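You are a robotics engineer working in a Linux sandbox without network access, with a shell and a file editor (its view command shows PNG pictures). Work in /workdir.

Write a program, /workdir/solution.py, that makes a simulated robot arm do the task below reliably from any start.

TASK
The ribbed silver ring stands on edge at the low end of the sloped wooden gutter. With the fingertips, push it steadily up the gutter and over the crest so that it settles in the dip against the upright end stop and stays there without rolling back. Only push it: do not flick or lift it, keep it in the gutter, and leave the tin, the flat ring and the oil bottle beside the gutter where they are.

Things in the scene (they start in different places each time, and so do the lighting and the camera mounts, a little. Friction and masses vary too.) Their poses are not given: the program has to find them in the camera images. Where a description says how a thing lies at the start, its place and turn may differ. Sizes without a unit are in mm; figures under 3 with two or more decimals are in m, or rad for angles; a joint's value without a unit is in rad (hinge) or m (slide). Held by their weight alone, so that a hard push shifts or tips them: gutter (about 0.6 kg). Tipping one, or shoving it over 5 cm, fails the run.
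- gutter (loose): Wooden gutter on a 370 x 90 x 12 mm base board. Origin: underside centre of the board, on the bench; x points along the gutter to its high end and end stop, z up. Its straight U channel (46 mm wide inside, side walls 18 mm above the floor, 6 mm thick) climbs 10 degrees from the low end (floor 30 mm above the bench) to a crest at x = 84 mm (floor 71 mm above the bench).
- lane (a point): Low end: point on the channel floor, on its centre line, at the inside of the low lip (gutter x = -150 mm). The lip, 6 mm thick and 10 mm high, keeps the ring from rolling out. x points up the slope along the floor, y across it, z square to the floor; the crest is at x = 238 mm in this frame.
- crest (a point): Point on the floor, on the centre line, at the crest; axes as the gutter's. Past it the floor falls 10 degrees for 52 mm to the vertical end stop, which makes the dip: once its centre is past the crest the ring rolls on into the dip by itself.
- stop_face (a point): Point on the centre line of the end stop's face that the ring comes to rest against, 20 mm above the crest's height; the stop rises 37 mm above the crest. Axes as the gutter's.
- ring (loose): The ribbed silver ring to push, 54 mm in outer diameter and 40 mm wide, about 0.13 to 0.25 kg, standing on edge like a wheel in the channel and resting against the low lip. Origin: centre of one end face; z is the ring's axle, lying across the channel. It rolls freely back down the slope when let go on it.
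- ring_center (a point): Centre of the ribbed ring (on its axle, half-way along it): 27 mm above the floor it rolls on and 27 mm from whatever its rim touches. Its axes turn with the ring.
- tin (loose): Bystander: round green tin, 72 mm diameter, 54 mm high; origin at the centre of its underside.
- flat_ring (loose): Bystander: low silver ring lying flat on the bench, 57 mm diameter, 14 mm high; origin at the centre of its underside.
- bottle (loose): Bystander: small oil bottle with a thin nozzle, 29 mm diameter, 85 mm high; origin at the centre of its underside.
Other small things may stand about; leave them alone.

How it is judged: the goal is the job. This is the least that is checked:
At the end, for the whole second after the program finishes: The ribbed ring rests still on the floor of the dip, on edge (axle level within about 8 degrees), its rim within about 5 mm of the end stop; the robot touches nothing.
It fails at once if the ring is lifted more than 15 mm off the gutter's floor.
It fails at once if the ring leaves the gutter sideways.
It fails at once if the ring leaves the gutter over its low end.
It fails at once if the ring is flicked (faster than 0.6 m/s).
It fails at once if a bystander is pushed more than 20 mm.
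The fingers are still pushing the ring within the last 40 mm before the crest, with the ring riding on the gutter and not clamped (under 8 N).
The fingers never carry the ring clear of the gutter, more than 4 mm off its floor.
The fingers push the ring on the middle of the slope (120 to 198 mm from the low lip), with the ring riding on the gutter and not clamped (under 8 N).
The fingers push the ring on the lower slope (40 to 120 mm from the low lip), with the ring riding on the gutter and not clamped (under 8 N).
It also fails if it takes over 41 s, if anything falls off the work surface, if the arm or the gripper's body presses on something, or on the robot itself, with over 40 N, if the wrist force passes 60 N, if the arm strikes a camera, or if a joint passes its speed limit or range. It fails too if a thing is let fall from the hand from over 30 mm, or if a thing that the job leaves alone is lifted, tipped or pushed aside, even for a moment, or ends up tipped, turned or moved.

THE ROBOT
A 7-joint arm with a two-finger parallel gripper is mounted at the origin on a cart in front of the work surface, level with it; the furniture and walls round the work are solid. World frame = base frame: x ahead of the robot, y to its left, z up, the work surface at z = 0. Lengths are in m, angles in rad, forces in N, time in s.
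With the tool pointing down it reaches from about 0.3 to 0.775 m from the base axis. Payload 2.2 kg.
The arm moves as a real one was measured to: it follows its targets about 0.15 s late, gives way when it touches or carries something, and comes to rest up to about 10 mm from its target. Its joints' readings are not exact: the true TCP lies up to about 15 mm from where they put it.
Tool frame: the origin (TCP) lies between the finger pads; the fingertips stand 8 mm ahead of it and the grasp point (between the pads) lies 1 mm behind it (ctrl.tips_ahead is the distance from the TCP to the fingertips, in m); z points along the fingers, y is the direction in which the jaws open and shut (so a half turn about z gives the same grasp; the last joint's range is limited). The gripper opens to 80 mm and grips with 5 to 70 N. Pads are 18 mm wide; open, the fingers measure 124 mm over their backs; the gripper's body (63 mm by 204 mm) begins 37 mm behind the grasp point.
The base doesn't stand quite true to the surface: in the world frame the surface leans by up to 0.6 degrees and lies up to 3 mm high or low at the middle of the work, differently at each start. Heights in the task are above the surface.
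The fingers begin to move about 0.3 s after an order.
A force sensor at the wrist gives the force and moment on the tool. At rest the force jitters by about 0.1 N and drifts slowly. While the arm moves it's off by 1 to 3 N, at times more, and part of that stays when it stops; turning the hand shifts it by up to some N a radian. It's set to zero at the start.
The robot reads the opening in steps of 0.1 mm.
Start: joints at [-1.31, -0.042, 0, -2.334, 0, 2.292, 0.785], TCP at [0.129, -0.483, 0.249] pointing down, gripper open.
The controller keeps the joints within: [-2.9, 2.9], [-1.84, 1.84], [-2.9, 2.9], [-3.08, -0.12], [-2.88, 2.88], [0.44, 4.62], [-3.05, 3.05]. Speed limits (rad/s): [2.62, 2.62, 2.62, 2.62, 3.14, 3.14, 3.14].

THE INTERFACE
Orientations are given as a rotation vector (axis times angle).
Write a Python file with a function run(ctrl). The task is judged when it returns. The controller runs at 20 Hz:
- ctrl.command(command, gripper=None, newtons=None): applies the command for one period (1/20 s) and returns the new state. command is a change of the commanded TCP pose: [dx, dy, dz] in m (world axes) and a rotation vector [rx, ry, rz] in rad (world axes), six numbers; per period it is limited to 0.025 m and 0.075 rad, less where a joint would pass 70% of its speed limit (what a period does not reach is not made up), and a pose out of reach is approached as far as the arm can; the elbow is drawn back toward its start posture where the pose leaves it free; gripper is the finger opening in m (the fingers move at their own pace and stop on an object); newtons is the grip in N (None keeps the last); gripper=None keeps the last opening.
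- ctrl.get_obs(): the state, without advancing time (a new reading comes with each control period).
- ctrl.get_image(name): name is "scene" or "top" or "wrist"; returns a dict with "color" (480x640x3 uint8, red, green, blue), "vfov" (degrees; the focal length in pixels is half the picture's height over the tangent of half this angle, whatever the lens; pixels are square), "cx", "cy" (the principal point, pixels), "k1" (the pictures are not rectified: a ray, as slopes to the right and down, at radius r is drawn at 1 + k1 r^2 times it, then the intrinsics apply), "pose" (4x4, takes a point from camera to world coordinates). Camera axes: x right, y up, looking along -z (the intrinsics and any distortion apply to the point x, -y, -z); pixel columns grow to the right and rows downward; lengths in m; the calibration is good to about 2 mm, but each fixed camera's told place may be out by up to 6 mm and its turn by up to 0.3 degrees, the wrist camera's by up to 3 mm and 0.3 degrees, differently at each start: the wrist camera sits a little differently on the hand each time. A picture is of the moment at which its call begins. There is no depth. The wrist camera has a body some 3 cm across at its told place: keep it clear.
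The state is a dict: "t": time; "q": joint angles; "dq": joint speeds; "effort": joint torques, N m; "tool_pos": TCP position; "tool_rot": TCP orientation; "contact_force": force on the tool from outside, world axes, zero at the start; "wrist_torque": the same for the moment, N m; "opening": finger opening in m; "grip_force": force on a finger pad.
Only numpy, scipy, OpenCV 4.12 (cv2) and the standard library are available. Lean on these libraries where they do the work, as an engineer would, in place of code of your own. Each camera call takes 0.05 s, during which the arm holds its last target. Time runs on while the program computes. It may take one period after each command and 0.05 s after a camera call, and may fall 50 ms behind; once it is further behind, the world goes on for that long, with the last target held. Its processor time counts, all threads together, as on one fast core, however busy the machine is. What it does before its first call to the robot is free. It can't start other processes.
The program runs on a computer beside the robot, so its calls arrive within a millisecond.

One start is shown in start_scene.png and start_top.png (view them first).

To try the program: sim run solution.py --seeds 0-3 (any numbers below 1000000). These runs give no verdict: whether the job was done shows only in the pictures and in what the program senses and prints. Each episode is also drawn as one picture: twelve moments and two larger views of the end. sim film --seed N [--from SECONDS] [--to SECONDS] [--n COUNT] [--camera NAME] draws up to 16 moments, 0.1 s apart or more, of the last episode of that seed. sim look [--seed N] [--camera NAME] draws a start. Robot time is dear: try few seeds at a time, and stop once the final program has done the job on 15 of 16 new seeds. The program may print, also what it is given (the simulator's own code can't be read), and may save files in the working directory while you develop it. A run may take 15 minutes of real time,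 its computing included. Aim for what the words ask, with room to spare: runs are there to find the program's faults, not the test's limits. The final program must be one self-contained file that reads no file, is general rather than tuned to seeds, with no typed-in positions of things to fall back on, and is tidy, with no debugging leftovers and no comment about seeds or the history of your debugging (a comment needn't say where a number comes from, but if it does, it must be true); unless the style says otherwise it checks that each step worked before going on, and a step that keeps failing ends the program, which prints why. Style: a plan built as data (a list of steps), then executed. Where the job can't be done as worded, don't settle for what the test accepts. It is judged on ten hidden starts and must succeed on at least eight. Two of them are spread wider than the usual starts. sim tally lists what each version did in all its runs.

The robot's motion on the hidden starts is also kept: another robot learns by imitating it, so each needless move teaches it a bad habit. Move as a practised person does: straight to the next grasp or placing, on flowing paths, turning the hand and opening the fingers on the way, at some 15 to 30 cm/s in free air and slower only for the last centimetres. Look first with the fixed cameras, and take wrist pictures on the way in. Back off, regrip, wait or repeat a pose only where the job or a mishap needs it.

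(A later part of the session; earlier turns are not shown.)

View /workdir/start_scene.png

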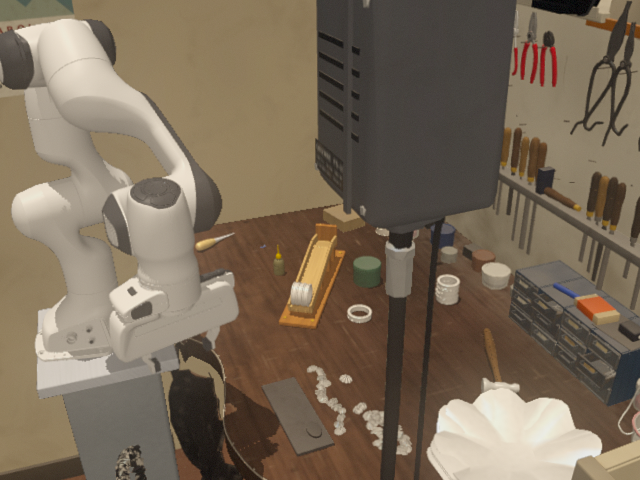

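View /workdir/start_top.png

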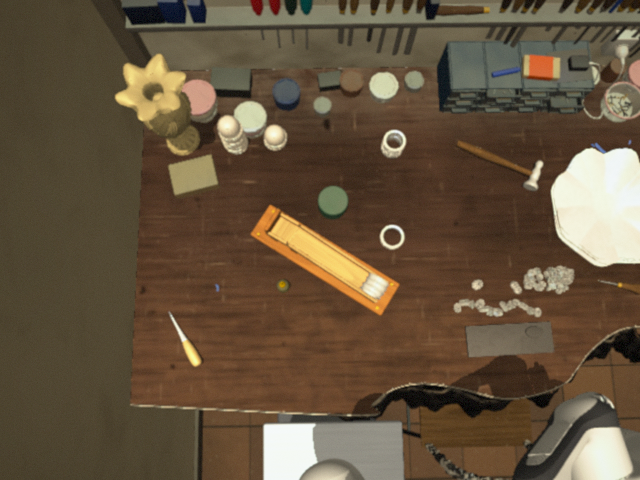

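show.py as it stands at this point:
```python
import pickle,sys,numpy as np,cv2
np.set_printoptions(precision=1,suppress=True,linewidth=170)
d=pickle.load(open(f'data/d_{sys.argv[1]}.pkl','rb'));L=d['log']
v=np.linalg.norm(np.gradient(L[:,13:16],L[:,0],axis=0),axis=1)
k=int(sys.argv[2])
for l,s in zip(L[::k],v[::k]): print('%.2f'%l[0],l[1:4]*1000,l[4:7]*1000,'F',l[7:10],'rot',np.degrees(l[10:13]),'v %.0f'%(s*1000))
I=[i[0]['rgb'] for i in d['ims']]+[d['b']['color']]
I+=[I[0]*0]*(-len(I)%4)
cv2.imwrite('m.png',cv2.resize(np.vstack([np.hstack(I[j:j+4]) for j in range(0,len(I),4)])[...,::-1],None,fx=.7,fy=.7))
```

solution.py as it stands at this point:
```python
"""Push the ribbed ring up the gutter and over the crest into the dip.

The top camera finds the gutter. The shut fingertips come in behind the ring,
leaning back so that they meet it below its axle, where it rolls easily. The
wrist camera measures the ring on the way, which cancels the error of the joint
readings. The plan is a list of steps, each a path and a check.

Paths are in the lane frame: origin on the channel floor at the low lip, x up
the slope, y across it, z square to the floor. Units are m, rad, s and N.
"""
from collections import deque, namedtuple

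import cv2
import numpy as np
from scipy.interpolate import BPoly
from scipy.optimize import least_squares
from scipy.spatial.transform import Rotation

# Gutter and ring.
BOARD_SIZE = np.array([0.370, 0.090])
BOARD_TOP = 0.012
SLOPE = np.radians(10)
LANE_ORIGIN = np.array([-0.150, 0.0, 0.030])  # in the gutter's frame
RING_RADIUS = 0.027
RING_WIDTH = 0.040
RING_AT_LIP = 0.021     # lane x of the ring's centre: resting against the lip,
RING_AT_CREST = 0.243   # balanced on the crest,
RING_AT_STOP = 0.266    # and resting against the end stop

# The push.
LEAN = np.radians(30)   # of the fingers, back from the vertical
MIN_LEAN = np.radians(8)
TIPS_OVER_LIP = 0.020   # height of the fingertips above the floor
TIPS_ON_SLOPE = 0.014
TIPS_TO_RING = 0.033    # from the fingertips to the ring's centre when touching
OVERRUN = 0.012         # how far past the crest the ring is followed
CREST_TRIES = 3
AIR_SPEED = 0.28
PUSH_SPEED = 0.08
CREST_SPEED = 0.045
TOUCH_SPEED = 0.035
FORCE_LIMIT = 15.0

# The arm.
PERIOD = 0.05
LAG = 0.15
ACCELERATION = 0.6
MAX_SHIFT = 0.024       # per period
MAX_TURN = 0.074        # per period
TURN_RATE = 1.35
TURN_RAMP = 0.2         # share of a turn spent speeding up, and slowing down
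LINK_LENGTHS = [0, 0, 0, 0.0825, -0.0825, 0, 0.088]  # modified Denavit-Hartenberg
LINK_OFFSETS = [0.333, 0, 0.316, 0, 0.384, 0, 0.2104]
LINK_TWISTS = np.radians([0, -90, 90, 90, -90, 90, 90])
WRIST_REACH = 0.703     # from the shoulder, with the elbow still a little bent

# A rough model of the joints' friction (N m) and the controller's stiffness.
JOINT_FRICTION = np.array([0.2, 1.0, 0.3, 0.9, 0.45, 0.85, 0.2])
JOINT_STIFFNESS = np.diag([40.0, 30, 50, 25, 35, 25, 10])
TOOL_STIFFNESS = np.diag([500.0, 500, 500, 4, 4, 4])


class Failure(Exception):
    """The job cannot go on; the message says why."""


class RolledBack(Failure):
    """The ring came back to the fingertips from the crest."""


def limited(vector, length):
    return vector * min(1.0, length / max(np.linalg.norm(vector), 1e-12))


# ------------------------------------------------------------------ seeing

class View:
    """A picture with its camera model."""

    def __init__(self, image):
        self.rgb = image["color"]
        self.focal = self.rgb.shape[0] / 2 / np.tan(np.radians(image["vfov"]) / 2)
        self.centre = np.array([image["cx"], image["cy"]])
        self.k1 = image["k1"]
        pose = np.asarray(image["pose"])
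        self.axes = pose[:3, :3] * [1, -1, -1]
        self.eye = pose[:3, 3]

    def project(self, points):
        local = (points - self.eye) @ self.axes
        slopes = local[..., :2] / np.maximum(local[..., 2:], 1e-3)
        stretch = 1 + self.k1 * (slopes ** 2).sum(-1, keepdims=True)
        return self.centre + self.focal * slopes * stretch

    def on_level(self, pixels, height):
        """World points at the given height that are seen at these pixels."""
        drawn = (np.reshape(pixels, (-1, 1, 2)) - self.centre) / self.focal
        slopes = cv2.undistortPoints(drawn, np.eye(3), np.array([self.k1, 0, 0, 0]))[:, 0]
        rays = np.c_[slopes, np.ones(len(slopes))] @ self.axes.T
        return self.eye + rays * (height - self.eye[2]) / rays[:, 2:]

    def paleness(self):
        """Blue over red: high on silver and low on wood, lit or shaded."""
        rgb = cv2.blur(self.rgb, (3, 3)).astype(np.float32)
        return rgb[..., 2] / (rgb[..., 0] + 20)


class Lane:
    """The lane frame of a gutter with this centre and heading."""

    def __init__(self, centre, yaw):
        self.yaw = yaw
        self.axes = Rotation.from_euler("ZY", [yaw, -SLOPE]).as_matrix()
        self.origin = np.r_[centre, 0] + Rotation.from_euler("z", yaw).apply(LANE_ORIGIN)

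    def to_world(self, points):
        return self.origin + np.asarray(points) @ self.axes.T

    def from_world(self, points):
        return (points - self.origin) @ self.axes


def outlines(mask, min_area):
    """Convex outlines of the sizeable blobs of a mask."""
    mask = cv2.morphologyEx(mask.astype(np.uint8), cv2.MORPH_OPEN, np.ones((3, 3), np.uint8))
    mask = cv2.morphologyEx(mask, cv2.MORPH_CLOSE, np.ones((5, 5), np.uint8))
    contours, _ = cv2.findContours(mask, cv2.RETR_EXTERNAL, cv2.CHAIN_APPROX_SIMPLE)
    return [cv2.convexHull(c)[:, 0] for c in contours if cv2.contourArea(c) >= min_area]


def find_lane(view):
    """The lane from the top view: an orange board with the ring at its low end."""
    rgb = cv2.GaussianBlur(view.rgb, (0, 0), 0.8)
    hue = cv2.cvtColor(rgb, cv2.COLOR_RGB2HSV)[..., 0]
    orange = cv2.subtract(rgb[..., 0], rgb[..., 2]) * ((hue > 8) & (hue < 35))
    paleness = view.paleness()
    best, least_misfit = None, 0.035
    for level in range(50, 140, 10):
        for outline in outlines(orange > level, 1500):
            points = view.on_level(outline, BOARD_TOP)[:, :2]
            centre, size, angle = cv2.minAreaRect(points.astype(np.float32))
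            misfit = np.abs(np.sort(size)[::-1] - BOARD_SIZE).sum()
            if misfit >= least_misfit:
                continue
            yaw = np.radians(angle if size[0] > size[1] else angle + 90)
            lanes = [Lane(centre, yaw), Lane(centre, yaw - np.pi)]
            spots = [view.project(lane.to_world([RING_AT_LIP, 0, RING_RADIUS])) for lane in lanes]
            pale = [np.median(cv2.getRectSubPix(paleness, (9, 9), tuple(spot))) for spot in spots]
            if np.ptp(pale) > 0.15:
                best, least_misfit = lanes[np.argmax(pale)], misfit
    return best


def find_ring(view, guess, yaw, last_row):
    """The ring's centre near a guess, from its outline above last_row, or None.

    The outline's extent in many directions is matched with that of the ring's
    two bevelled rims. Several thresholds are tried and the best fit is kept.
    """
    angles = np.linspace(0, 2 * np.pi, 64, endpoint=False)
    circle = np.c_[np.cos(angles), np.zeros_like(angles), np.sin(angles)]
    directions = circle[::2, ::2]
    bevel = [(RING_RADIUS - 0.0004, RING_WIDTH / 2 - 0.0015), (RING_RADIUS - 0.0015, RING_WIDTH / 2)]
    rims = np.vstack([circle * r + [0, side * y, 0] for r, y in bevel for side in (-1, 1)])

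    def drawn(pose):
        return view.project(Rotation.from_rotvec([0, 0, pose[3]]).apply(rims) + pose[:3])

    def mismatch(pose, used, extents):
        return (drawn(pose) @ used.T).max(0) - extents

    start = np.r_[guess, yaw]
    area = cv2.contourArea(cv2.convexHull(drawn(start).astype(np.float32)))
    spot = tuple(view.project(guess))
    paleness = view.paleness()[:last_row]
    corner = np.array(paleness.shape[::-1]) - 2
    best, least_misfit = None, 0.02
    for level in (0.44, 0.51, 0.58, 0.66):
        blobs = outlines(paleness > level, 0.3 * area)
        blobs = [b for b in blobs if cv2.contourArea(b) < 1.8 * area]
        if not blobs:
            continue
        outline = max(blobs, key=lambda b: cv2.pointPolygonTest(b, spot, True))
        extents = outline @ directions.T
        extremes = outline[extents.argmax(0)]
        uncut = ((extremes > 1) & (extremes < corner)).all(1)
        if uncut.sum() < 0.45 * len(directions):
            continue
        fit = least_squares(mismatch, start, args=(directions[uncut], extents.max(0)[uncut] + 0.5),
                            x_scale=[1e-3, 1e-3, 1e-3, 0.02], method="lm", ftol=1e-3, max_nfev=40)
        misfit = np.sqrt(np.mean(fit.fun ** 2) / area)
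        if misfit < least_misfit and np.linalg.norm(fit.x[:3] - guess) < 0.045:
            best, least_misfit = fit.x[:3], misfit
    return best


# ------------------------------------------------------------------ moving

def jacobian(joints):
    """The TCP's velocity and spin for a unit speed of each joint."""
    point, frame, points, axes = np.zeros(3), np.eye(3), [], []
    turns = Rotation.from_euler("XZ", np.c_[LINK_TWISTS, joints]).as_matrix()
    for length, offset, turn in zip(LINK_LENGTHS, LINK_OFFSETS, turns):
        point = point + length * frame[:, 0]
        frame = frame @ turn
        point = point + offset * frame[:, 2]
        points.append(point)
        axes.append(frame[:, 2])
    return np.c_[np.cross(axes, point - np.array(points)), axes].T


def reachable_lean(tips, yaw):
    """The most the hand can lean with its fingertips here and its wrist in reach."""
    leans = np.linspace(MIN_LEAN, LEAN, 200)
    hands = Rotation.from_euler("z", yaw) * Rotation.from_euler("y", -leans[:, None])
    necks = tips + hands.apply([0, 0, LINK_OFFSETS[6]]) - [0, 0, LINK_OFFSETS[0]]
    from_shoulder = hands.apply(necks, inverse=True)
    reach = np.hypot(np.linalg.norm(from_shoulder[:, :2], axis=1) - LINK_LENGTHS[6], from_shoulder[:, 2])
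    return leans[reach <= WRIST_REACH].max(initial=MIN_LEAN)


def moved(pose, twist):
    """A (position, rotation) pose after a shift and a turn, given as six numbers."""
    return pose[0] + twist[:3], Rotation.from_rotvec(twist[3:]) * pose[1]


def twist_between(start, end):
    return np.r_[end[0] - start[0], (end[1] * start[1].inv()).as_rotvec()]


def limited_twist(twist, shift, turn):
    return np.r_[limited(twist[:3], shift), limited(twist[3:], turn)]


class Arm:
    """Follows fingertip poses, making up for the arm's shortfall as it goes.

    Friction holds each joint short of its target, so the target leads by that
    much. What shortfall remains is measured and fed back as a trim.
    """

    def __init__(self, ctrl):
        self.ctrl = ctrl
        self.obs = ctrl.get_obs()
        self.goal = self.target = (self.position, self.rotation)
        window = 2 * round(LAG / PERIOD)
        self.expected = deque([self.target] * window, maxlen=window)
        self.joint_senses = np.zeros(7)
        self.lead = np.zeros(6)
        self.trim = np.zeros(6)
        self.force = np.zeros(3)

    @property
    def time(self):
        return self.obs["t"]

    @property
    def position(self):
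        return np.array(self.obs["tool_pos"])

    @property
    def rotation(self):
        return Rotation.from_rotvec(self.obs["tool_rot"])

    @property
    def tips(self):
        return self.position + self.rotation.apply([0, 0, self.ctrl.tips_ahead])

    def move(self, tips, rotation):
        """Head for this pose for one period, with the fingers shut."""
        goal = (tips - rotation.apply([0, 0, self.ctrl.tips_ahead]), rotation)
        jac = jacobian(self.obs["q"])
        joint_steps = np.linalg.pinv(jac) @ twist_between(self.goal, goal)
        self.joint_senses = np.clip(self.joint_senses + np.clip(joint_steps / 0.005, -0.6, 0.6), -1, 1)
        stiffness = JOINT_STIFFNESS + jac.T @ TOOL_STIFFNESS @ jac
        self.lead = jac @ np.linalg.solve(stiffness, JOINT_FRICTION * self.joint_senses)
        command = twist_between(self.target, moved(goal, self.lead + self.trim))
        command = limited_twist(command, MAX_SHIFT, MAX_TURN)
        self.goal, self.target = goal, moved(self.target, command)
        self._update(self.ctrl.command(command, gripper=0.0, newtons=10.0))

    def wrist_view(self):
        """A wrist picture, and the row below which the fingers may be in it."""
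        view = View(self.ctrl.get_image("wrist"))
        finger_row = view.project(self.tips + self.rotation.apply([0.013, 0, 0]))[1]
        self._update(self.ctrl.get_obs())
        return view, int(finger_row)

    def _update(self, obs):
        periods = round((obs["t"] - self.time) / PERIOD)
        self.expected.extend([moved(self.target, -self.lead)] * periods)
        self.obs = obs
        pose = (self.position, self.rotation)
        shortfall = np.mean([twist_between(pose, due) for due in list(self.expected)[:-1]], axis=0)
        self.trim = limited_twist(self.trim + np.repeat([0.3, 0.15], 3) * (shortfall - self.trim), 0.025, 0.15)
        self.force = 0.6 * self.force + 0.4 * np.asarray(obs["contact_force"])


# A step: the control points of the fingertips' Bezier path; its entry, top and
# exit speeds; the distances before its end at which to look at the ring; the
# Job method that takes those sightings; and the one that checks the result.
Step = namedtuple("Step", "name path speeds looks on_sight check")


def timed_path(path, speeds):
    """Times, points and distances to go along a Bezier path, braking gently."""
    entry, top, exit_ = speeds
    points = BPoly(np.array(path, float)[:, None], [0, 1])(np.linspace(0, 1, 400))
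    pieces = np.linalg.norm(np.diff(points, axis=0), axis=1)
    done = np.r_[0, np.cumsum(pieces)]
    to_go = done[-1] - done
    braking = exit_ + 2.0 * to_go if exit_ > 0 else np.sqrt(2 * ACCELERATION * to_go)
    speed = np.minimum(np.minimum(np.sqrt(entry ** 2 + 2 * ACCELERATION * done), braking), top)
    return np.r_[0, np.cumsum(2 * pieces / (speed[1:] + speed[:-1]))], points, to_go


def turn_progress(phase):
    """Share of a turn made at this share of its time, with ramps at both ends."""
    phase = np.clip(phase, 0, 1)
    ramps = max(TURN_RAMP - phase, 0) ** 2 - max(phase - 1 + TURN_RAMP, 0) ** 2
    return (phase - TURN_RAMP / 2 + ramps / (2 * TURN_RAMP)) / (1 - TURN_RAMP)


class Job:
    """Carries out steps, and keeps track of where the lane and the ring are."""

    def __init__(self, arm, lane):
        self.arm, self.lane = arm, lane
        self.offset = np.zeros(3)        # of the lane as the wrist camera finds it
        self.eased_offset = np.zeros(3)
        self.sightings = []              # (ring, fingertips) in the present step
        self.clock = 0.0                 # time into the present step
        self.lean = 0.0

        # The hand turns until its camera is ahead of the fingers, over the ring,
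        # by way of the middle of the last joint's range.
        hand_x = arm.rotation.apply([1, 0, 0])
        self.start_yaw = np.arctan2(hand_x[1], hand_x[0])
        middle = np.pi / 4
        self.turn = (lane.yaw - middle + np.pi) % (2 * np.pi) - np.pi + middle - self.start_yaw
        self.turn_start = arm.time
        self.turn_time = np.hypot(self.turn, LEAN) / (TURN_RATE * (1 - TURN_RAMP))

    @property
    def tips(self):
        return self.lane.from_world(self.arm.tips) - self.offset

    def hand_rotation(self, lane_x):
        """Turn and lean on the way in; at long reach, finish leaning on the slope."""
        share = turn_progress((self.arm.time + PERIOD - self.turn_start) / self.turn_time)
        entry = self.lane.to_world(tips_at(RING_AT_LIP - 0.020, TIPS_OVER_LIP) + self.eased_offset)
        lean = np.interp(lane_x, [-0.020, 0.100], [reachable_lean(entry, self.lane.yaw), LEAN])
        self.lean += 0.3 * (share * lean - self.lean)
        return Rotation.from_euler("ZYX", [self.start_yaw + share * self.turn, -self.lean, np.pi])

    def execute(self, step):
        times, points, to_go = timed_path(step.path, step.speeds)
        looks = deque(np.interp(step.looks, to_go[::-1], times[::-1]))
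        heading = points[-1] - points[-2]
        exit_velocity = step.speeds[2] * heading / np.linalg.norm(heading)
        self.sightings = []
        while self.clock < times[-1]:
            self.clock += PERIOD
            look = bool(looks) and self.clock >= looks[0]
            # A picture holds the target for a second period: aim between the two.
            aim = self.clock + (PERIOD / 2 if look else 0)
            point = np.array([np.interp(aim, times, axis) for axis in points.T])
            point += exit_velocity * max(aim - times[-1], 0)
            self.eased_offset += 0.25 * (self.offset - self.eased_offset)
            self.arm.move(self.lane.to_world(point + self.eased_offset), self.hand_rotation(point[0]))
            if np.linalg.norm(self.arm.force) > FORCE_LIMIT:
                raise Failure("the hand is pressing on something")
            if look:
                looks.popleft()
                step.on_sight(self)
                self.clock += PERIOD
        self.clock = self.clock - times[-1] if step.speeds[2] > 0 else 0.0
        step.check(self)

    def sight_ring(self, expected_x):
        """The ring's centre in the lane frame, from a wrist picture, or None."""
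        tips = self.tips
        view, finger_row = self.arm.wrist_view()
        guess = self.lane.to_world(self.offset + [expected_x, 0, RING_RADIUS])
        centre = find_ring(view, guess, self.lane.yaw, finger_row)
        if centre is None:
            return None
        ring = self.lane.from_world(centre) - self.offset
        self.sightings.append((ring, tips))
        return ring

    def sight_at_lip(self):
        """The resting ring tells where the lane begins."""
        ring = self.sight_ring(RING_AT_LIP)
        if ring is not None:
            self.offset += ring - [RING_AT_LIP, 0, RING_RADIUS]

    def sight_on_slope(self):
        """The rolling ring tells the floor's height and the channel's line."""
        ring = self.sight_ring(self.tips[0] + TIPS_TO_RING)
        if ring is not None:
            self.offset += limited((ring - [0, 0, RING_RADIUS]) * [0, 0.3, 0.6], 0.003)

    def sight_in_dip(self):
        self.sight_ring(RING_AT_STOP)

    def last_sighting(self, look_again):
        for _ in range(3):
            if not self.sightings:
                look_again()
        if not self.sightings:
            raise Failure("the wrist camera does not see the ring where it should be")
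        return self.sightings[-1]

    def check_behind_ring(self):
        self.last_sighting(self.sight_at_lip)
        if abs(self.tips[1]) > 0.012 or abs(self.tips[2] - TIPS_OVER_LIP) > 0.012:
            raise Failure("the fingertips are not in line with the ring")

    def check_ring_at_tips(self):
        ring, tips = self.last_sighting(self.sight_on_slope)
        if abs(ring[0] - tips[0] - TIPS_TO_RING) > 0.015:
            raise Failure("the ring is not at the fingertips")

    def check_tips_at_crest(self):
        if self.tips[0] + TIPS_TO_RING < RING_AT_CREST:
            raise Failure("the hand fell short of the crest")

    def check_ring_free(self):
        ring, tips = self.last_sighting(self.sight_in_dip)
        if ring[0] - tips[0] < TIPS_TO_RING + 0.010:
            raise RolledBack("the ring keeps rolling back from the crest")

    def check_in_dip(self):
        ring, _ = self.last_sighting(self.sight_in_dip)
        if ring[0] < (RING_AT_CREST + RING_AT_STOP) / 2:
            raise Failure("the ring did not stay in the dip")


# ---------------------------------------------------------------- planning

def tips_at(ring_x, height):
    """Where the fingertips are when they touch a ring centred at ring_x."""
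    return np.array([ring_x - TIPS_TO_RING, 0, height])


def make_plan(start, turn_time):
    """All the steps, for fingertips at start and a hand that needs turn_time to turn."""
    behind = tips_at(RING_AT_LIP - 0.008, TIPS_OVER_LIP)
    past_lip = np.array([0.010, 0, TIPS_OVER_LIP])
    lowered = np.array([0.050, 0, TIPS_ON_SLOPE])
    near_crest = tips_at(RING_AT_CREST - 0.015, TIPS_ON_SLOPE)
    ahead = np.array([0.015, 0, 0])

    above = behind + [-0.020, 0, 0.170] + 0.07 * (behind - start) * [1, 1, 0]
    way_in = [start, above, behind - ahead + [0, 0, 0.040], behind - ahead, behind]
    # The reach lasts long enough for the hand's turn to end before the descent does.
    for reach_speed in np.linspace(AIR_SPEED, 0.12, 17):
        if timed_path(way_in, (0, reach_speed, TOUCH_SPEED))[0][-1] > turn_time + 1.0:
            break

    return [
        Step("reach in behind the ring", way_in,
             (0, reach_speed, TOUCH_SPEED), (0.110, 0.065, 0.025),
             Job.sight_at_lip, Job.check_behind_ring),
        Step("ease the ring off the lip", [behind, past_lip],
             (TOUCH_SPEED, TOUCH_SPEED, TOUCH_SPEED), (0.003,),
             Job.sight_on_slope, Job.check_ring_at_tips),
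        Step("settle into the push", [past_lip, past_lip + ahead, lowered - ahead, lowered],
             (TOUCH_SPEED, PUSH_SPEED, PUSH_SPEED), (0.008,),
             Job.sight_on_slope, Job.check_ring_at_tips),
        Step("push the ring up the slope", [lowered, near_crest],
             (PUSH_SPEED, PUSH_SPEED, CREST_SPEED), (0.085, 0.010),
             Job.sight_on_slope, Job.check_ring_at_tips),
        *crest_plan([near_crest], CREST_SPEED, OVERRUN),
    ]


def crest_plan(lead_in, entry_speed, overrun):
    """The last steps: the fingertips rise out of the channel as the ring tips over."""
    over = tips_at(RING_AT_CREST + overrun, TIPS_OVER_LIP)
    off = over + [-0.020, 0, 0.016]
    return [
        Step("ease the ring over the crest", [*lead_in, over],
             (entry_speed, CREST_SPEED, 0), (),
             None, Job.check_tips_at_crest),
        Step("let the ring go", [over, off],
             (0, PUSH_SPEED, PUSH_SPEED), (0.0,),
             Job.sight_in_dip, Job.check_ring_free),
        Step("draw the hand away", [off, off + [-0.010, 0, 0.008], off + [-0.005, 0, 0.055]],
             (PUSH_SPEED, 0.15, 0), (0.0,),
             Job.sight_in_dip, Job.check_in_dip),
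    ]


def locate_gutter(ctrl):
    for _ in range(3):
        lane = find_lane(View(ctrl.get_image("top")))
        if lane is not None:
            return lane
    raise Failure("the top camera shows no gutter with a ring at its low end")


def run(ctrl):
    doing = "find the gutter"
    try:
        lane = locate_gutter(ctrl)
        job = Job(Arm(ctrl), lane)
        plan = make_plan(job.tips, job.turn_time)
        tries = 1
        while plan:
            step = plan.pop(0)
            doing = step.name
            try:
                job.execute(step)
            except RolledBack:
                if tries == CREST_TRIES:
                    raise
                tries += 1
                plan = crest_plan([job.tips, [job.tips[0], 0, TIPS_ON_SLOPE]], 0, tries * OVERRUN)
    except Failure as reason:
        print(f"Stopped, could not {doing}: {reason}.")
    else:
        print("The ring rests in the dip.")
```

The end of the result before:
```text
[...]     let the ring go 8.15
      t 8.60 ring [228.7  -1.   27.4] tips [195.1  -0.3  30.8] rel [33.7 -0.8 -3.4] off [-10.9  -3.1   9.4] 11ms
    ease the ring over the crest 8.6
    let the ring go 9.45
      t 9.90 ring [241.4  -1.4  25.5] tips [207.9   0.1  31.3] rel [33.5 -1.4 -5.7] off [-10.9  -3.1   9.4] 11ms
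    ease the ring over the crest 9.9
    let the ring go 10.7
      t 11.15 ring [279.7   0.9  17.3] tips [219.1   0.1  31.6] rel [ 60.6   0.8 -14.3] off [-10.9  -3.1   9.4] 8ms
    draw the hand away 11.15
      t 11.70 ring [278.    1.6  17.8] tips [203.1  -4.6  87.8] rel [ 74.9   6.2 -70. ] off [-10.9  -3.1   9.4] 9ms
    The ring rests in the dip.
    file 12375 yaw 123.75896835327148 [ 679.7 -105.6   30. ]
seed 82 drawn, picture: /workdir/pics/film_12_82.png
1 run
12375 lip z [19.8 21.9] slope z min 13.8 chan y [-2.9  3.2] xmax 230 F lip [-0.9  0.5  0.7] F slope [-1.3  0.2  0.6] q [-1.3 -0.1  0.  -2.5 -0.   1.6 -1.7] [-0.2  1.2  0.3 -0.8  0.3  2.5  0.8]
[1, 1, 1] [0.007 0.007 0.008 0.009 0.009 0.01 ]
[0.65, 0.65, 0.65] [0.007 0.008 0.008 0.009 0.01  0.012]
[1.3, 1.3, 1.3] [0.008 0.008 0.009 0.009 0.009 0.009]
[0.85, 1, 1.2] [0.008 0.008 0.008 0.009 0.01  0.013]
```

```bash
cd /workdir; python3 show.py 12375 2 | awk '$1>4.3'
```

View /workdir/m.png

```text
4.40 [-21.5   0.2  20.2] [-31.4  -3.5  26.2] F [ 0.7 -1.2  0.4] rot [0.1 0.2 0.2] v 30
4.50 [-17.9   0.1  20. ] [-28.4  -3.   23.9] F [ 0.4 -1.  -0.4] rot [0.3 0.5 0.2] v 46
4.60 [-14.4   0.1  20. ] [-23.9  -1.9  21.9] F [ 1.2 -0.5 -0.9] rot [0.5 0.7 0.4] v 52
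4.70 [-10.9   0.   20. ] [-18.7  -0.6  21. ] F [ 1.3 -0.9 -0.4] rot [0.7 0.9 0.4] v 54
4.80 [-7.4  0.  20. ] [-13.5   0.4  21.1] F [ 0.9 -0.4 -0.3] rot [0.6 0.8 0.3] v 47
4.90 [-3.9  0.  20. ] [-9.5  1.5 21.7] F [-0.2 -0.6  0.4] rot [0.4 0.7 0. ] v 40
5.00 [-0.4  0.  20. ] [-5.8  2.5 21.9] F [-0.5 -0.7  1.1] rot [ 0.2  0.5 -0.2] v 38
5.10 [ 3.1  0.  20. ] [-2.   2.9 21.5] F [-0.5 -0.   1. ] rot [ 0.1  0.4 -0.4] v 39
5.20 [ 6.6  0.  20. ] [ 1.6  3.1 20.6] F [ 0.3 -0.7 -0. ] rot [-0.   0.3 -0.5] v 35
5.35 [12.6 -0.1 19.8] [ 6.5  2.9 19.8] F [ 0.4 -0.3  0.1] rot [-0.1  0.1 -0.6] v 33
5.45 [20.4 -0.  19. ] [10.   2.3 19.8] F [-0.9 -0.5  0.2] rot [-0.1  0.2 -0.5] v 45
5.55 [28.2 -0.  17.4] [15.8  0.8 19.3] F [-1.7 -0.7  0.6] rot [-0.1  0.4 -0.4] v 73
5.65 [36.  -0.  15.6] [23.7 -0.9 17.9] F [-0.3 -0.5  1.6] rot [-0.   0.4 -0.1] v 87
5.75 [45.9 -0.  14.1] [32.1 -1.9 15.8] F [-0.7 -1.2 -0.4] rot [0.1 0.5 0.1] v 86
5.90 [55.9  0.5 14.1] [43.9 -0.4 13.5] F [-0.4 -0.2  0.1] rot [0.2 0.5 0.2] v 71
6.00 [63.9  0.3 14.1] [51.1  0.4 13.5] F [-1.3 -1.4 -0.8] rot [0.1 0.7 0.2] v 78
6.10 [71.9  0.2 14. ] [59.2  0.9 14.4] F [-0.5 -1.1 -0.7] rot [0.1 0.7 0.2] v 85
6.20 [79.9  0.1 14. ] [67.8  0.9 15.1] F [-1.  -0.6  0. ] rot [0.  0.7 0.2] v 87
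6.30 [87.9  0.1 14. ] [76.5  0.7 15.2] F [-0.7 -2.7  0.6] rot [0.  0.7 0.2] v 86
6.40 [97.9  0.  14. ] [84.9  0.6 14.6] F [-1.2 -1.4  0.9] rot [0.  0.7 0.2] v 83
6.55 [107.9   0.2  14.1] [96.9  0.9 13.9] F [-0.4 -0.3 -0.2] rot [0.  0.5 0.2] v 72
6.65 [115.9   0.1  14.1] [104.1   0.8  13.8] F [-0.1 -0.7  0.4] rot [0.  0.4 0.1] v 76
6.75 [123.9   0.1  14. ] [111.9   0.4  13.9] F [-0.2 -0.5  0. ] rot [0.  0.2 0.1] v 80
6.85 [131.9   0.   14. ] [120.1  -0.1  14. ] F [-0.  -0.1 -0.3] rot [0.  0.1 0.1] v 83
6.95 [139.9   0.   14. ] [128.5  -0.6  14. ] F [-0.3 -0.4  0.4] rot [0.1 0.1 0.1] v 83
7.05 [147.9   0.   14. ] [136.6  -0.6  14. ] F [-0.4 -0.9  0.1] rot [0.1 0.1 0.1] v 80
7.15 [155.9   0.   14. ] [144.4  -0.3  14. ] F [-0.4 -0.6 -0.7] rot [0.1 0.1 0.1] v 77
7.25 [163.7   0.   14. ] [152.1   0.2  14. ] F [-0.7 -0.5 -0.4] rot [0.1 0.  0.1] v 78
7.35 [171.9   0.   14. ] [160.    0.4  14.1] F [0.5 0.  1.1] rot [0.1 0.  0. ] v 78
7.50 [178.2   0.2  14.1] [171.    0.9  14.4] F [ 0.1 -1.4  0.5] rot [0.  0.1 0. ] v 60
7.60 [182.6   0.1  15.1] [176.3   1.2  14.6] F [-0.4 -0.2  0.2] rot [ 0.   0.2 -0. ] v 47
7.70 [187.    0.1  16. ] [180.5   1.5  15. ] F [-0.6 -1.   0.3] rot [-0.   0.2 -0.1] v 40
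7.80 [191.4   0.   17. ] [184.4   1.4  15.8] F [-0.  -0.7  0.4] rot [-0.   0.2 -0.1] v 41
7.90 [195.8   0.   18. ] [188.6   1.1  16.7] F [-0.4 -0.1  0.5] rot [-0.1  0.1 -0.1] v 46
8.00 [200.2   0.   18.9] [193.2   0.6  17.6] F [-0.2  0.1  0.1] rot [-0.1  0.1 -0.1] v 49
8.10 [204.3   0.   19.9] [198.    0.1  18.6] F [ 0.6 -0.4  0.3] rot [-0.   0.1 -0. ] v 48
8.20 [204.4   0.   20.5] [202.4  -0.1  19.5] F [ 0.2 -0.9 -0.1] rot [-0.   0.1 -0. ] v 40
8.30 [199.8   0.   24.2] [205.    0.   20.6] F [ 0.7 -0.2 -0.5] rot [0.  0.1 0. ] v 15
8.40 [193.5   0.   29.2] [203.6  -0.6  22.3] F [ 0.8 -0.6 -1.3] rot [-0.1  0.3 -0. ] v 43
8.50 [187.3   0.   34.2] [198.6  -0.5  27.3] F [ 0.6 -0.3  0.9] rot [-0.1  0.2 -0.2] v 92
8.65 [191.4   0.   31. ] [187.3   0.2  37.8] F [ 0.8 -0.1  1.2] rot [-0.   0.2 -0.6] v 85
8.75 [192.5   0.   26.6] [183.6   0.8  39.2] F [-2.5 -0.7  3.6] rot [-0.   0.  -0.7] v 38
8.85 [194.8   0.   22.8] [187.9   2.3  32.2] F [ 0.  -0.1  0.7] rot [ 0.4 -0.4 -0.6] v 109
8.95 [198.4   0.   20.2] [192.8   2.8  22. ] F [-1.4 -0.7  0.1] rot [ 0.6 -0.2 -0.4] v 101
9.05 [202.7   0.   18.9] [197.3   1.9  15.4] F [-0.7 -0.9 -0.3] rot [ 0.5 -0.  -0.2] v 59
9.15 [207.2   0.   18.6] [201.1  -0.6  13.8] F [-0.5 -0.7 -0.6] rot [ 0.3  0.1 -0. ] v 48
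9.25 [211.7   0.   19. ] [205.1  -2.7  15.9] F [-0.1 -0.6  0.8] rot [0.  0.  0.1] v 52
9.35 [216.    0.   19.8] [209.1  -2.7  19.4] F [ 0.4 -1.2  1.6] rot [-0.1 -0.   0.2] v 53
9.45 [217.   0.  20.] [213.4  -1.5  22. ] F [ 0.2 -0.8  0.6] rot [-0.2 -0.   0.2] v 47
9.55 [214.7   0.   21.9] [216.8   0.1  22.7] F [ 0.5 -1.   0.9] rot [-0.1  0.   0.2] v 27
9.65 [208.7   0.   26.7] [217.4   0.9  22.8] F [ 0.7 -0.9 -0.4] rot [-0.1  0.   0.2] v 13
9.75 [202.4   0.   31.7] [214.5   0.5  25.1] F [ 1.  -1.5 -1.3] rot [-0.2  0.2  0. ] v 67
9.85 [194.6   0.   37.9] [207.9   0.1  31.3] F [ 0.4 -1.5  0.7] rot [-0.2  0.2 -0.2] v 100
10.00 [204.5  -0.1  29.1] [196.5  -0.4  39.6] F [-1.6 -1.   1.8] rot [-0.4  0.1 -0.4] v 42
10.10 [206.1  -0.1  24.9] [197.5   0.5  36.2] F [-1.8 -2.3  3.2] rot [-0.1 -0.2 -0.4] v 78
10.20 [209.   -0.   21.5] [202.7   0.7  27. ] F [-1.4 -3.   0.3] rot [ 0.1 -0.4 -0.2] v 119
10.30 [213.   -0.   19.5] [208.4   1.   17.3] F [ 0.  -1.2  0.1] rot [ 0.3 -0.3  0. ] v 89
10.40 [217.4  -0.   18.7] [212.6   0.5  12.9] F [ 0.1 -0.6 -0.7] rot [ 0.3 -0.1  0.3] v 40
10.50 [221.9  -0.   18.8] [215.2  -1.   13.4] F [ 1.1 -1.2  0.2] rot [ 0.1 -0.   0.4] v 38
10.60 [226.4  -0.   19.4] [218.3  -1.6  17.2] F [ 0.3 -0.7  0.3] rot [-0.1 -0.   0.4] v 57
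10.70 [229.   0.  20.] [223.2  -1.2  21. ] F [-0.3 -1.   0.7] rot [-0.2 -0.   0.5] v 63
10.80 [226.7   0.   21.9] [228.4  -0.2  22.9] F [ 0.6 -0.4  0.7] rot [-0.2 -0.   0.5] v 42
10.90 [220.7   0.   26.7] [230.1   0.3  23.6] F [ 0.8 -0.5  0.3] rot [-0.1 -0.   0.5] v 15
11.00 [214.4   0.   31.7] [226.3   0.1  25.8] F [ 0.9 -0.1 -0.7] rot [-0.2  0.2  0.3] v 72
11.10 [206.6   0.   37.9] [219.1   0.1  31.6] F [ 1.5 -0.2  0.3] rot [-0.3  0.3 -0.1] v 101
11.25 [202.7   0.   54.9] [207.9   0.   40.7] F [-0.1  0.2  0.1] rot [-0.3  0.1 -0.6] v 81
11.35 [202.4   0.   69.9] [203.2  -0.7  47.8] F [ 0.  -0.3 -0. ] rot [-0.3 -0.2 -0.6] v 104
11.45 [203.2   0.   82.7] [200.8  -3.5  59.6] F [-0.9  0.3 -1. ] rot [-0.5 -0.4 -0.3] v 140
11.55 [203.9   0.   89.7] [201.2  -5.2  74.5] F [ 0.1 -0.9  0.9] rot [-0.5 -0.6  0.1] v 149
11.65 [204.   0.  91.] [203.1  -4.6  87.8] F [ 1.4 -0.3  1.5] rot [-0.4 -0.5  0.4] v 124
```

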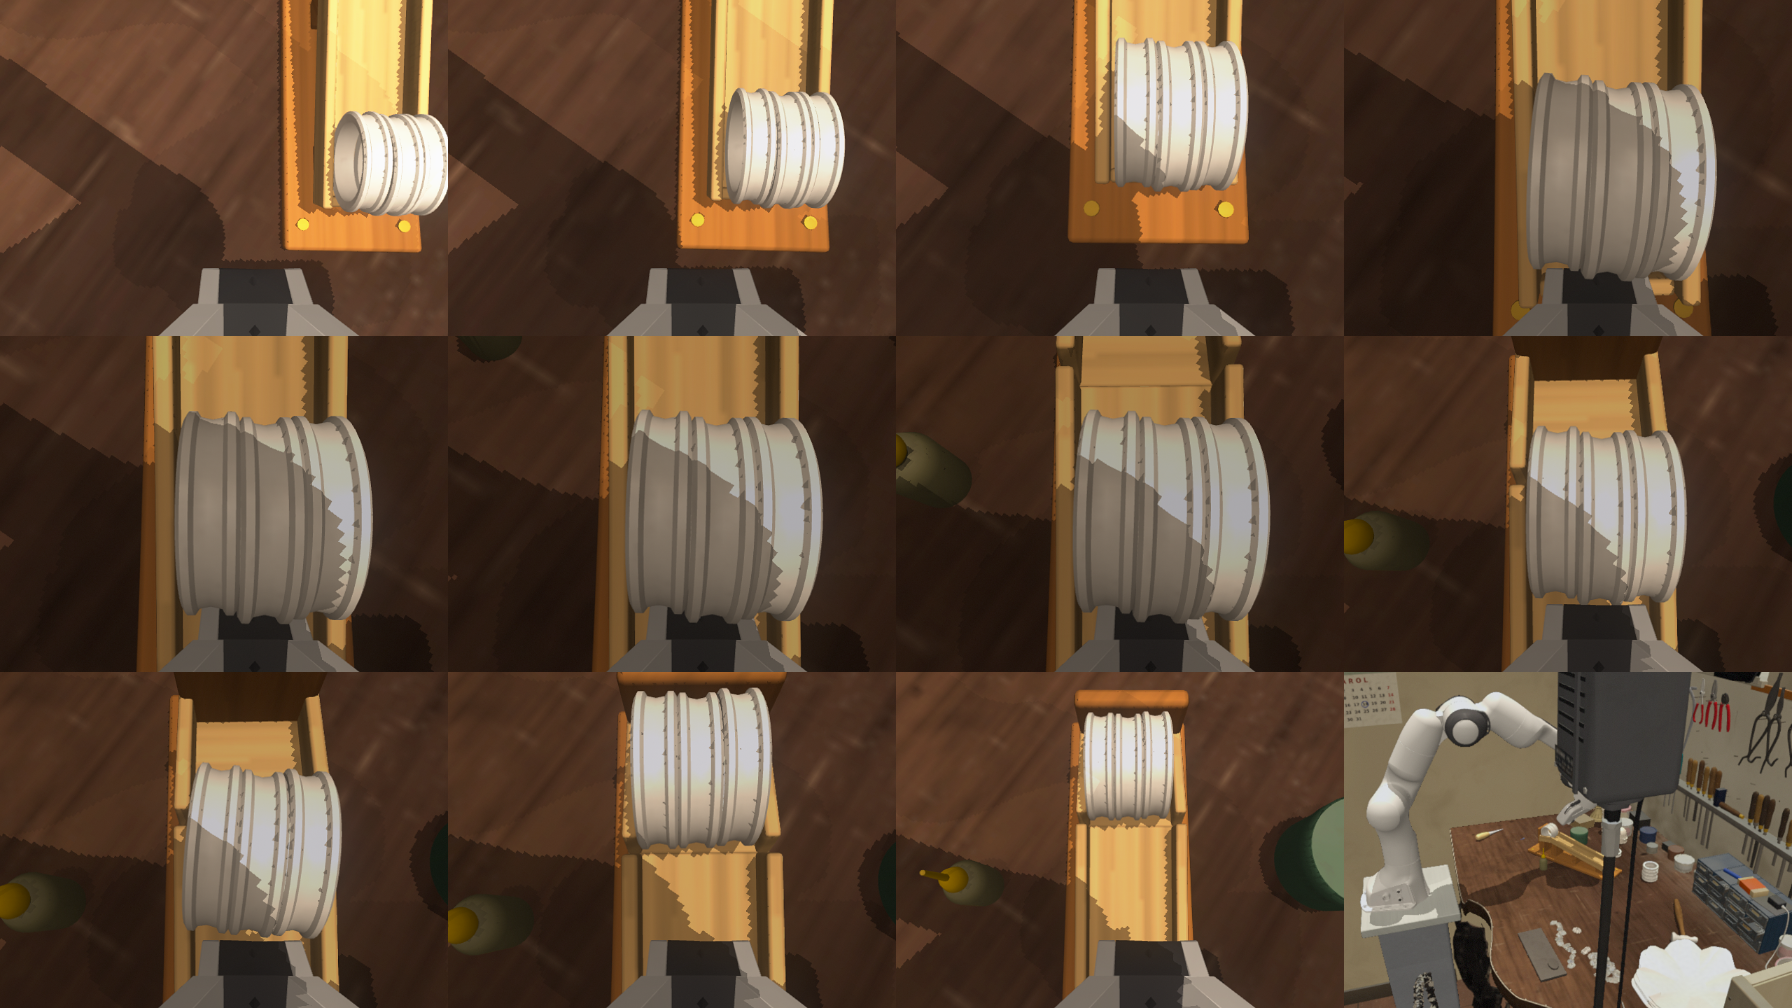

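```bash
cd /workdir; python3 - <<'E'
s=open('solution.py').read()
def rep(a,b):
    global s
    assert s.count(a)==1,a
    s=s.replace(a,b)
rep("crest_plan([job.tips, [job.tips[0], 0, TIPS_ON_SLOPE]], 0, tries * OVERRUN)","retry_plan(job.tips, tries * OVERRUN)")
rep('''def locate_gutter''','''def retry_plan(tips, overrun):
    """Push further, but first sink below the ring's axle: pushed above it, it jams."""
    below_axle = [tips[0] - 0.022, 0, TIPS_ON_SLOPE]
    return crest_plan([tips - [0.010, 0, 0], below_axle, below_axle], 0, overrun)


def locate_gutter''')
rep('''        print("The ring rests in the dip.")''','''        ring, _ = job.sightings[-1]
        print(f"The ring rests in the dip, {1000 * (ring[0] - RING_AT_LIP):.0f} mm from where it stood.")''')
open('solution.py','w').write(s)
E
cat solution.py harness.txt | sed 's/^RING_AT_CREST = 0.243/RING_AT_CREST = 0.226/' > dev.py; sim run dev.py --seeds 82 | sed -n '1,2p;15,40p'; sim run solution.py --seeds 1000-1003
```

```text
seed 82: ran (12.35 s)
  peaks (forces smoothed over 0.04 s; joint_speed as a share of its limit): {'wrist_N': 2.84, 'joint_speed': 0.42}
    ease the ring over the crest 7.5
    let the ring go 8.15
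      t 8.60 ring [228.7  -1.   27.4] tips [195.1  -0.3  30.8] rel [33.7 -0.8 -3.4] off [-10.9  -3.1   9.4] 10ms
    ease the ring over the crest 8.6
    let the ring go 10.0
      t 10.45 ring [267.7  -1.3  18.2] tips [206.6  -0.8  31.8] rel [ 61.1  -0.5 -13.7] off [-10.9  -3.1   9.4] 11ms
    draw the hand away 10.45
      t 11.00 ring [265.8  -0.5  19.7] tips [191.4  -4.5  88.3] rel [ 74.4   4.  -68.6] off [-10.9  -3.1   9.4] 9ms
    The ring rests in the dip, 245 mm from where it stood.
    file 12375 yaw 123.75896835327148 [ 679.7 -105.6   30. ]
seed 82 drawn, picture: /workdir/pics/film_13_82.png
1 run
seed 1000: ran (9.75 s)
  peaks (forces smoothed over 0.04 s; joint_speed as a share of its limit): {'wrist_N': 1.36, 'joint_speed': 0.51}
  printed:
    The ring rests in the dip, 247 mm from where it stood.
seed 1001: ran (10.5 s)
  peaks (forces smoothed over 0.04 s; joint_speed as a share of its limit): {'wrist_N': 1.62, 'joint_speed': 0.45}
  printed:
    The ring rests in the dip, 245 mm from where it stood.
seed 1002: ran (10.0 s)
  peaks (forces smoothed over 0.04 s; joint_speed as a share of its limit): {'wrist_N': 1.5, 'joint_speed': 0.47}
  printed:
    The ring rests in the dip, 247 mm from where it stood.
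seed 1003: ran (10.2 s)
  peaks (forces smoothed over 0.04 s; joint_speed as a share of its limit): {'wrist_N': 1.67, 'joint_speed': 0.44}
  printed:
    The ring rests in the dip, 246 mm from where it stood.
seed 1000 drawn, picture: /workdir/pics/film_17_1000.png
seed 1001 drawn, picture: /workdir/pics/film_17_1001.png
seed 1002 drawn, picture: /workdir/pics/film_17_1002.png
seed 1003 drawn, picture: /workdir/pics/film_17_1003.png
4 run
```

```bash
cd /workdir; sim run solution.py --seeds 1004-1009; sim run solution.py --seeds 1010-1015; python3 -c "
import cv2,glob,numpy as np
I=[cv2.imread(glob.glob(f'pics/film_*_{s}.png')[0])[675:] for s in range(1000,1016)]
I=[np.hstack([i[:,130:530],i[:,720:1080]]) for i in I]
cv2.imwrite('m.png',cv2.resize(np.vstack([np.hstack(I[j:j+4]) for j in range(0,16,4)]),None,fx=.65,fy=.65,interpolation=cv2.INTER_AREA))"; sim tally
```

View /workdir/m.png

```text
seed 1004: ran (9.95 s)
  peaks (forces smoothed over 0.04 s; joint_speed as a share of its limit): {'wrist_N': 1.5, 'joint_speed': 0.48}
  printed:
    The ring rests in the dip, 247 mm from where it stood.
seed 1005: ran (10.2 s)
  peaks (forces smoothed over 0.04 s; joint_speed as a share of its limit): {'wrist_N': 1.59, 'joint_speed': 0.45}
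  printed:
    The ring rests in the dip, 246 mm from where it stood.
seed 1006: ran (9.75 s)
  peaks (forces smoothed over 0.04 s; joint_speed as a share of its limit): {'wrist_N': 2.42, 'joint_speed': 0.46}
  printed:
    The ring rests in the dip, 248 mm from where it stood.
seed 1007: ran (9.7 s)
  peaks (forces smoothed over 0.04 s; joint_speed as a share of its limit): {'wrist_N': 1.55, 'joint_speed': 0.41}
  printed:
    The ring rests in the dip, 248 mm from where it stood.
seed 1008: ran (10.7 s)
  peaks (forces smoothed over 0.04 s; joint_speed as a share of its limit): {'wrist_N': 1.45, 'joint_speed': 0.44}
  printed:
    The ring rests in the dip, 246 mm from where it stood.
seed 1009: ran (9.9 s)
  peaks (forces smoothed over 0.04 s; joint_speed as a share of its limit): {'wrist_N': 1.45, 'joint_speed': 0.49}
  printed:
    The ring rests in the dip, 248 mm from where it stood.
seed 1004 drawn, picture: /workdir/pics/film_23_1004.png
seed 1005 drawn, picture: /workdir/pics/film_23_1005.png
seed 1006 drawn, picture: /workdir/pics/film_23_1006.png
seed 1007 drawn, picture: /workdir/pics/film_23_1007.png
seed 1008 drawn, picture: /workdir/pics/film_23_1008.png
seed 1009 drawn, picture: /workdir/pics/film_23_1009.png
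6 run
seed 1010: ran (10.6 s)
  peaks (forces smoothed over 0.04 s; joint_speed as a share of its limit): {'wrist_N': 1.55, 'joint_speed': 0.43}
  printed:
    The ring rests in the dip, 247 mm from where it stood.
seed 1011: ran (9.55 s)
  peaks (forces smoothed over 0.04 s; joint_speed as a share of its limit): {'wrist_N': 1.46, 'joint_speed': 0.48}
  printed:
    The ring rests in the dip, 248 mm from where it stood.
seed 1012: ran (10.5 s)
  peaks (forces smoothed over 0.04 s; joint_speed as a share of its limit): {'wrist_N': 1.55, 'joint_speed': 0.42}
  printed:
    The ring rests in the dip, 246 mm from where it stood.
seed 1013: ran (9.95 s)
  peaks (forces smoothed over 0.04 s; joint_speed as a share of its limit): {'wrist_N': 1.52, 'joint_speed': 0.45}
  printed:
    The ring rests in the dip, 247 mm from where it stood.
seed 1014: ran (10.65 s)
  peaks (forces smoothed over 0.04 s; joint_speed as a share of its limit): {'wrist_N': 1.6, 'joint_speed': 0.42}
  printed:
    The ring rests in the dip, 246 mm from where it stood.
seed 1015: ran (9.55 s)
  peaks (forces smoothed over 0.04 s; joint_speed as a share of its limit): {'wrist_N': 1.37, 'joint_speed': 0.48}
  printed:
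    The ring rests in the dip, 248 mm from where it stood.
seed 1010 drawn, picture: /workdir/pics/film_29_1010.png
seed 1011 drawn, picture: /workdir/pics/film_29_1011.png
seed 1012 drawn, picture: /workdir/pics/film_29_1012.png
seed 1013 drawn, picture: /workdir/pics/film_29_1013.png
seed 1014 drawn, picture: /workdir/pics/film_29_1014.png
seed 1015 drawn, picture: /workdir/pics/film_29_1015.png
6 run
version 1, probe0.py: 1 runs, on seeds 0; peak wrist force 0 N, highest fall 0 mm, largest shift of a thing to be left alone 0 mm
version 2, probe1.py: 2 runs, on seeds 0-1; peak wrist force 2 N, highest fall 0 mm, largest shift of a thing to be left alone 0 mm
version 3, dev.py: 1 runs, on seeds 0; peak wrist force 2 N, highest fall 0 mm, largest shift of a thing to be left alone 0 mm
version 4, dev.py: 4 runs, on seeds 1-4; peak wrist force 2 N, highest fall 0 mm, largest shift of a thing to be left alone 0 mm
version 5, dev.py: 3 runs, on seeds 1,4,44; peak wrist force 2 N, highest fall 0 mm, largest shift of a thing to be left alone 0 mm
version 6, dev.py: 1 runs, on seeds 82; peak wrist force 4 N, highest fall 0 mm, largest shift of a thing to be left alone 0 mm
version 7, dev.py: 1 runs, on seeds 82; peak wrist force 3 N, highest fall 0 mm, largest shift of a thing to be left alone 0 mm
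version 8, solution.py as it stands: 16 runs, on seeds 1000-1015; peak wrist force 2 N, highest fall 0 mm, largest shift of a thing to be left alone 0 mm
```

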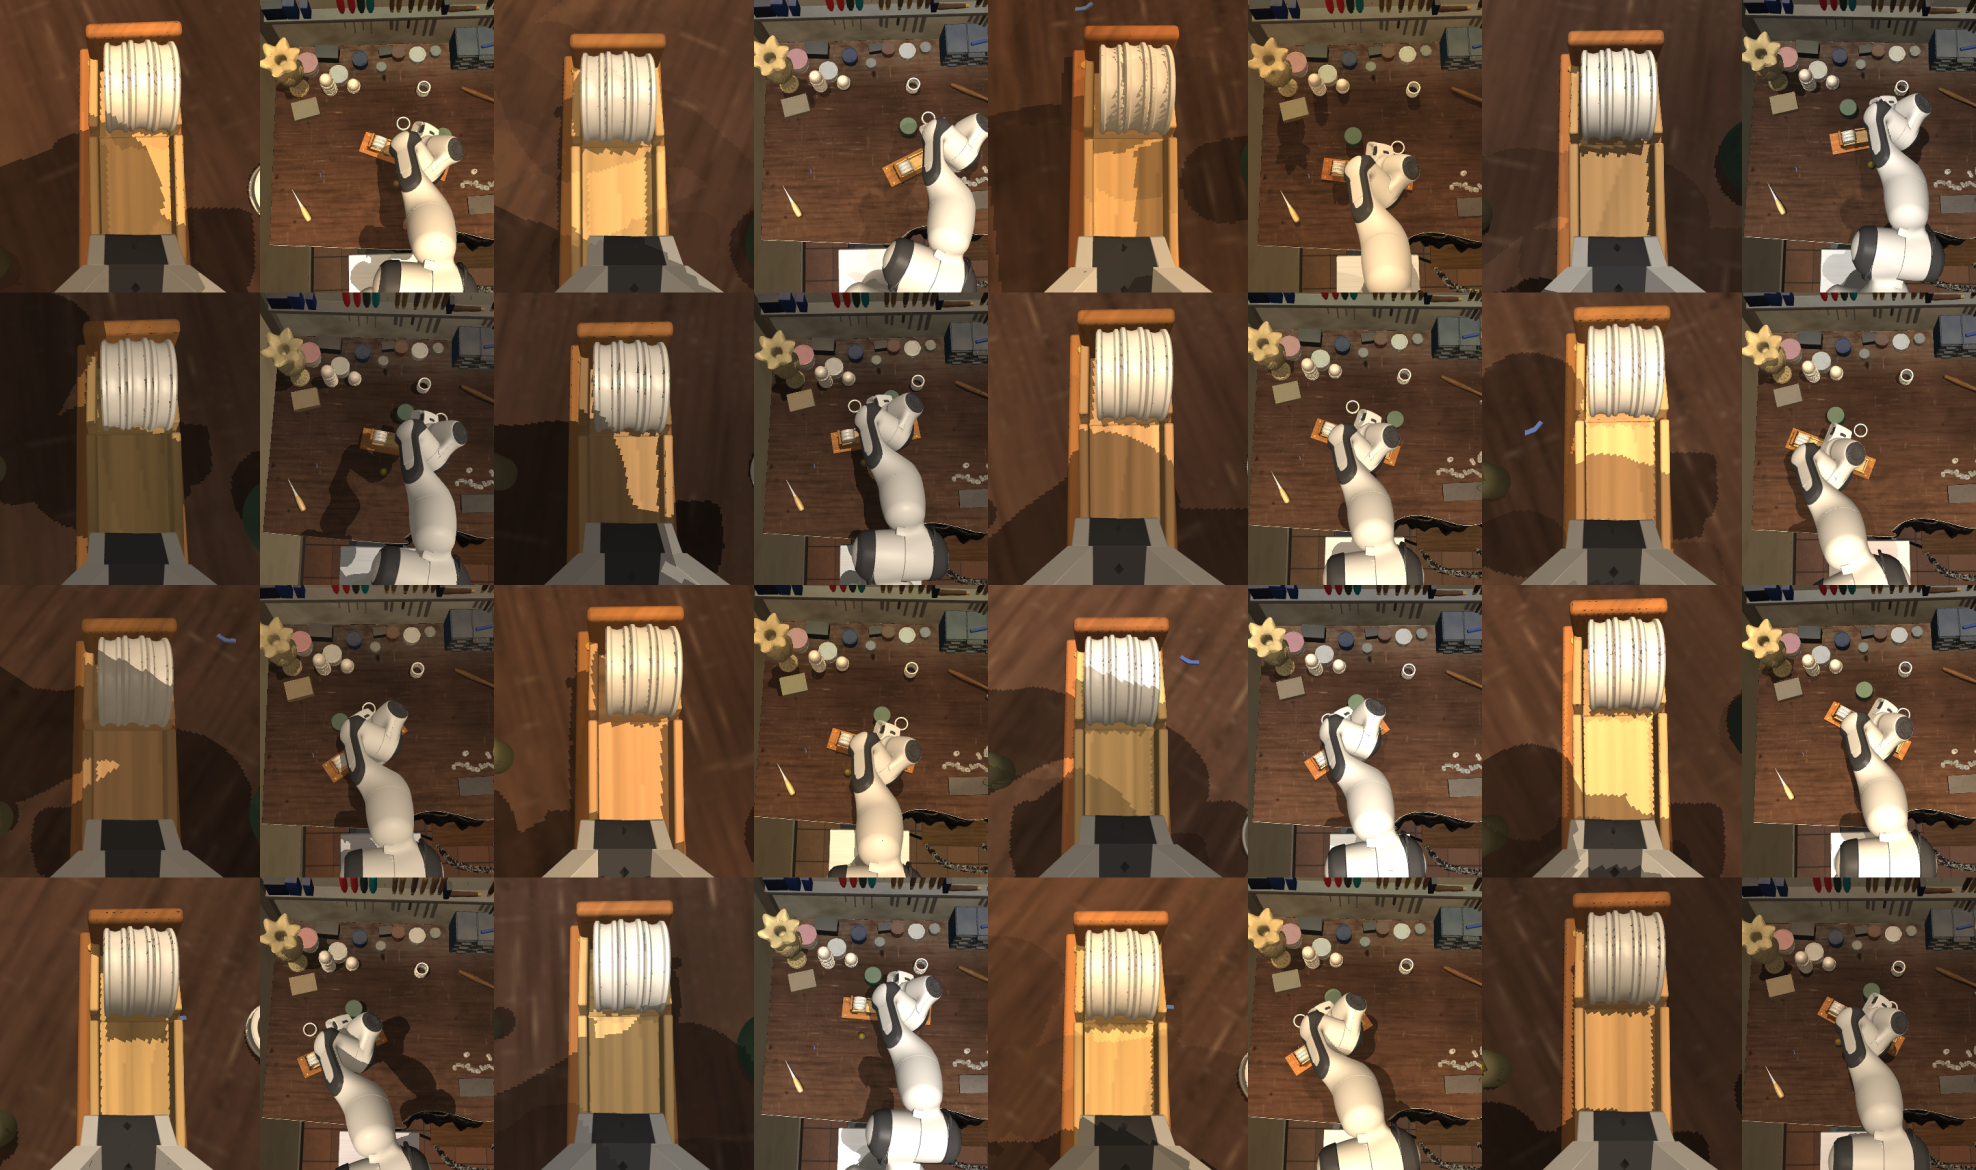

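```bash
cd /workdir; grep -nEi "seed|pickle|open\(|debug|print" solution.py; sed -n 1,75p solution.py; rm -f dev.py probe?.py t?.py base.py show.py summ.py harness.txt v2.bak o.txt l.txt m*.png; ls
```

```text
528:        print(f"Stopped, could not {doing}: {reason}.")
531:        print(f"The ring rests in the dip, {1000 * (ring[0] - RING_AT_LIP):.0f} mm from where it stood.")
"""Push the ribbed ring up the gutter and over the crest into the dip.

The top camera finds the gutter. The shut fingertips come in behind the ring,
leaning back so that they meet it below its axle, where it rolls easily. The
wrist camera measures the ring on the way, which cancels the error of the joint
readings. The plan is a list of steps, each a path and a check.

Paths are in the lane frame: origin on the channel floor at the low lip, x up
the slope, y across it, z square to the floor. Units are m, rad, s and N.
"""
from collections import deque, namedtuple

import cv2
import numpy as np
from scipy.interpolate import BPoly
from scipy.optimize import least_squares
from scipy.spatial.transform import Rotation

# Gutter and ring.
BOARD_SIZE = np.array([0.370, 0.090])
BOARD_TOP = 0.012
SLOPE = np.radians(10)
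LANE_ORIGIN = np.array([-0.150, 0.0, 0.030])  # in the gutter's frame
RING_RADIUS = 0.027
RING_WIDTH = 0.040
RING_AT_LIP = 0.021     # lane x of the ring's centre: resting against the lip,
RING_AT_CREST = 0.243   # balanced on the crest,
RING_AT_STOP = 0.266    # and resting against the end stop

# The push.
LEAN = np.radians(30)   # of the fingers, back from the vertical
MIN_LEAN = np.radians(8)
TIPS_OVER_LIP = 0.020   # height of the fingertips above the floor
TIPS_ON_SLOPE = 0.014
TIPS_TO_RING = 0.033    # from the fingertips to the ring's centre when touching
OVERRUN = 0.012         # how far past the crest the ring is followed
CREST_TRIES = 3
AIR_SPEED = 0.28
PUSH_SPEED = 0.08
CREST_SPEED = 0.045
TOUCH_SPEED = 0.035
FORCE_LIMIT = 15.0

# The arm.
PERIOD = 0.05
LAG = 0.15
ACCELERATION = 0.6
MAX_SHIFT = 0.024       # per period
MAX_TURN = 0.074        # per period
TURN_RATE = 1.35
TURN_RAMP = 0.2         # share of a turn spent speeding up, and slowing down
LINK_LENGTHS = [0, 0, 0, 0.0825, -0.0825, 0, 0.088]  # modified Denavit-Hartenberg
LINK_OFFSETS = [0.333, 0, 0.316, 0, 0.384, 0, 0.2104]
LINK_TWISTS = np.radians([0, -90, 90, 90, -90, 90, 90])
WRIST_REACH = 0.703     # from the shoulder, with the elbow still a little bent

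# A rough model of the joints' friction (N m) and the controller's stiffness.
JOINT_FRICTION = np.array([0.2, 1.0, 0.3, 0.9, 0.45, 0.85, 0.2])
JOINT_STIFFNESS = np.diag([40.0, 30, 50, 25, 35, 25, 10])
TOOL_STIFFNESS = np.diag([500.0, 500, 500, 4, 4, 4])


class Failure(Exception):
    """The job cannot go on; the message says why."""


class RolledBack(Failure):
    """The ring came back to the fingertips from the crest."""


def limited(vector, length):
    return vector * min(1.0, length / max(np.linalg.norm(vector), 1e-12))


# ------------------------------------------------------------------ seeing
data
pics
solution.py
start_scene.png
start_top.png
tops
```

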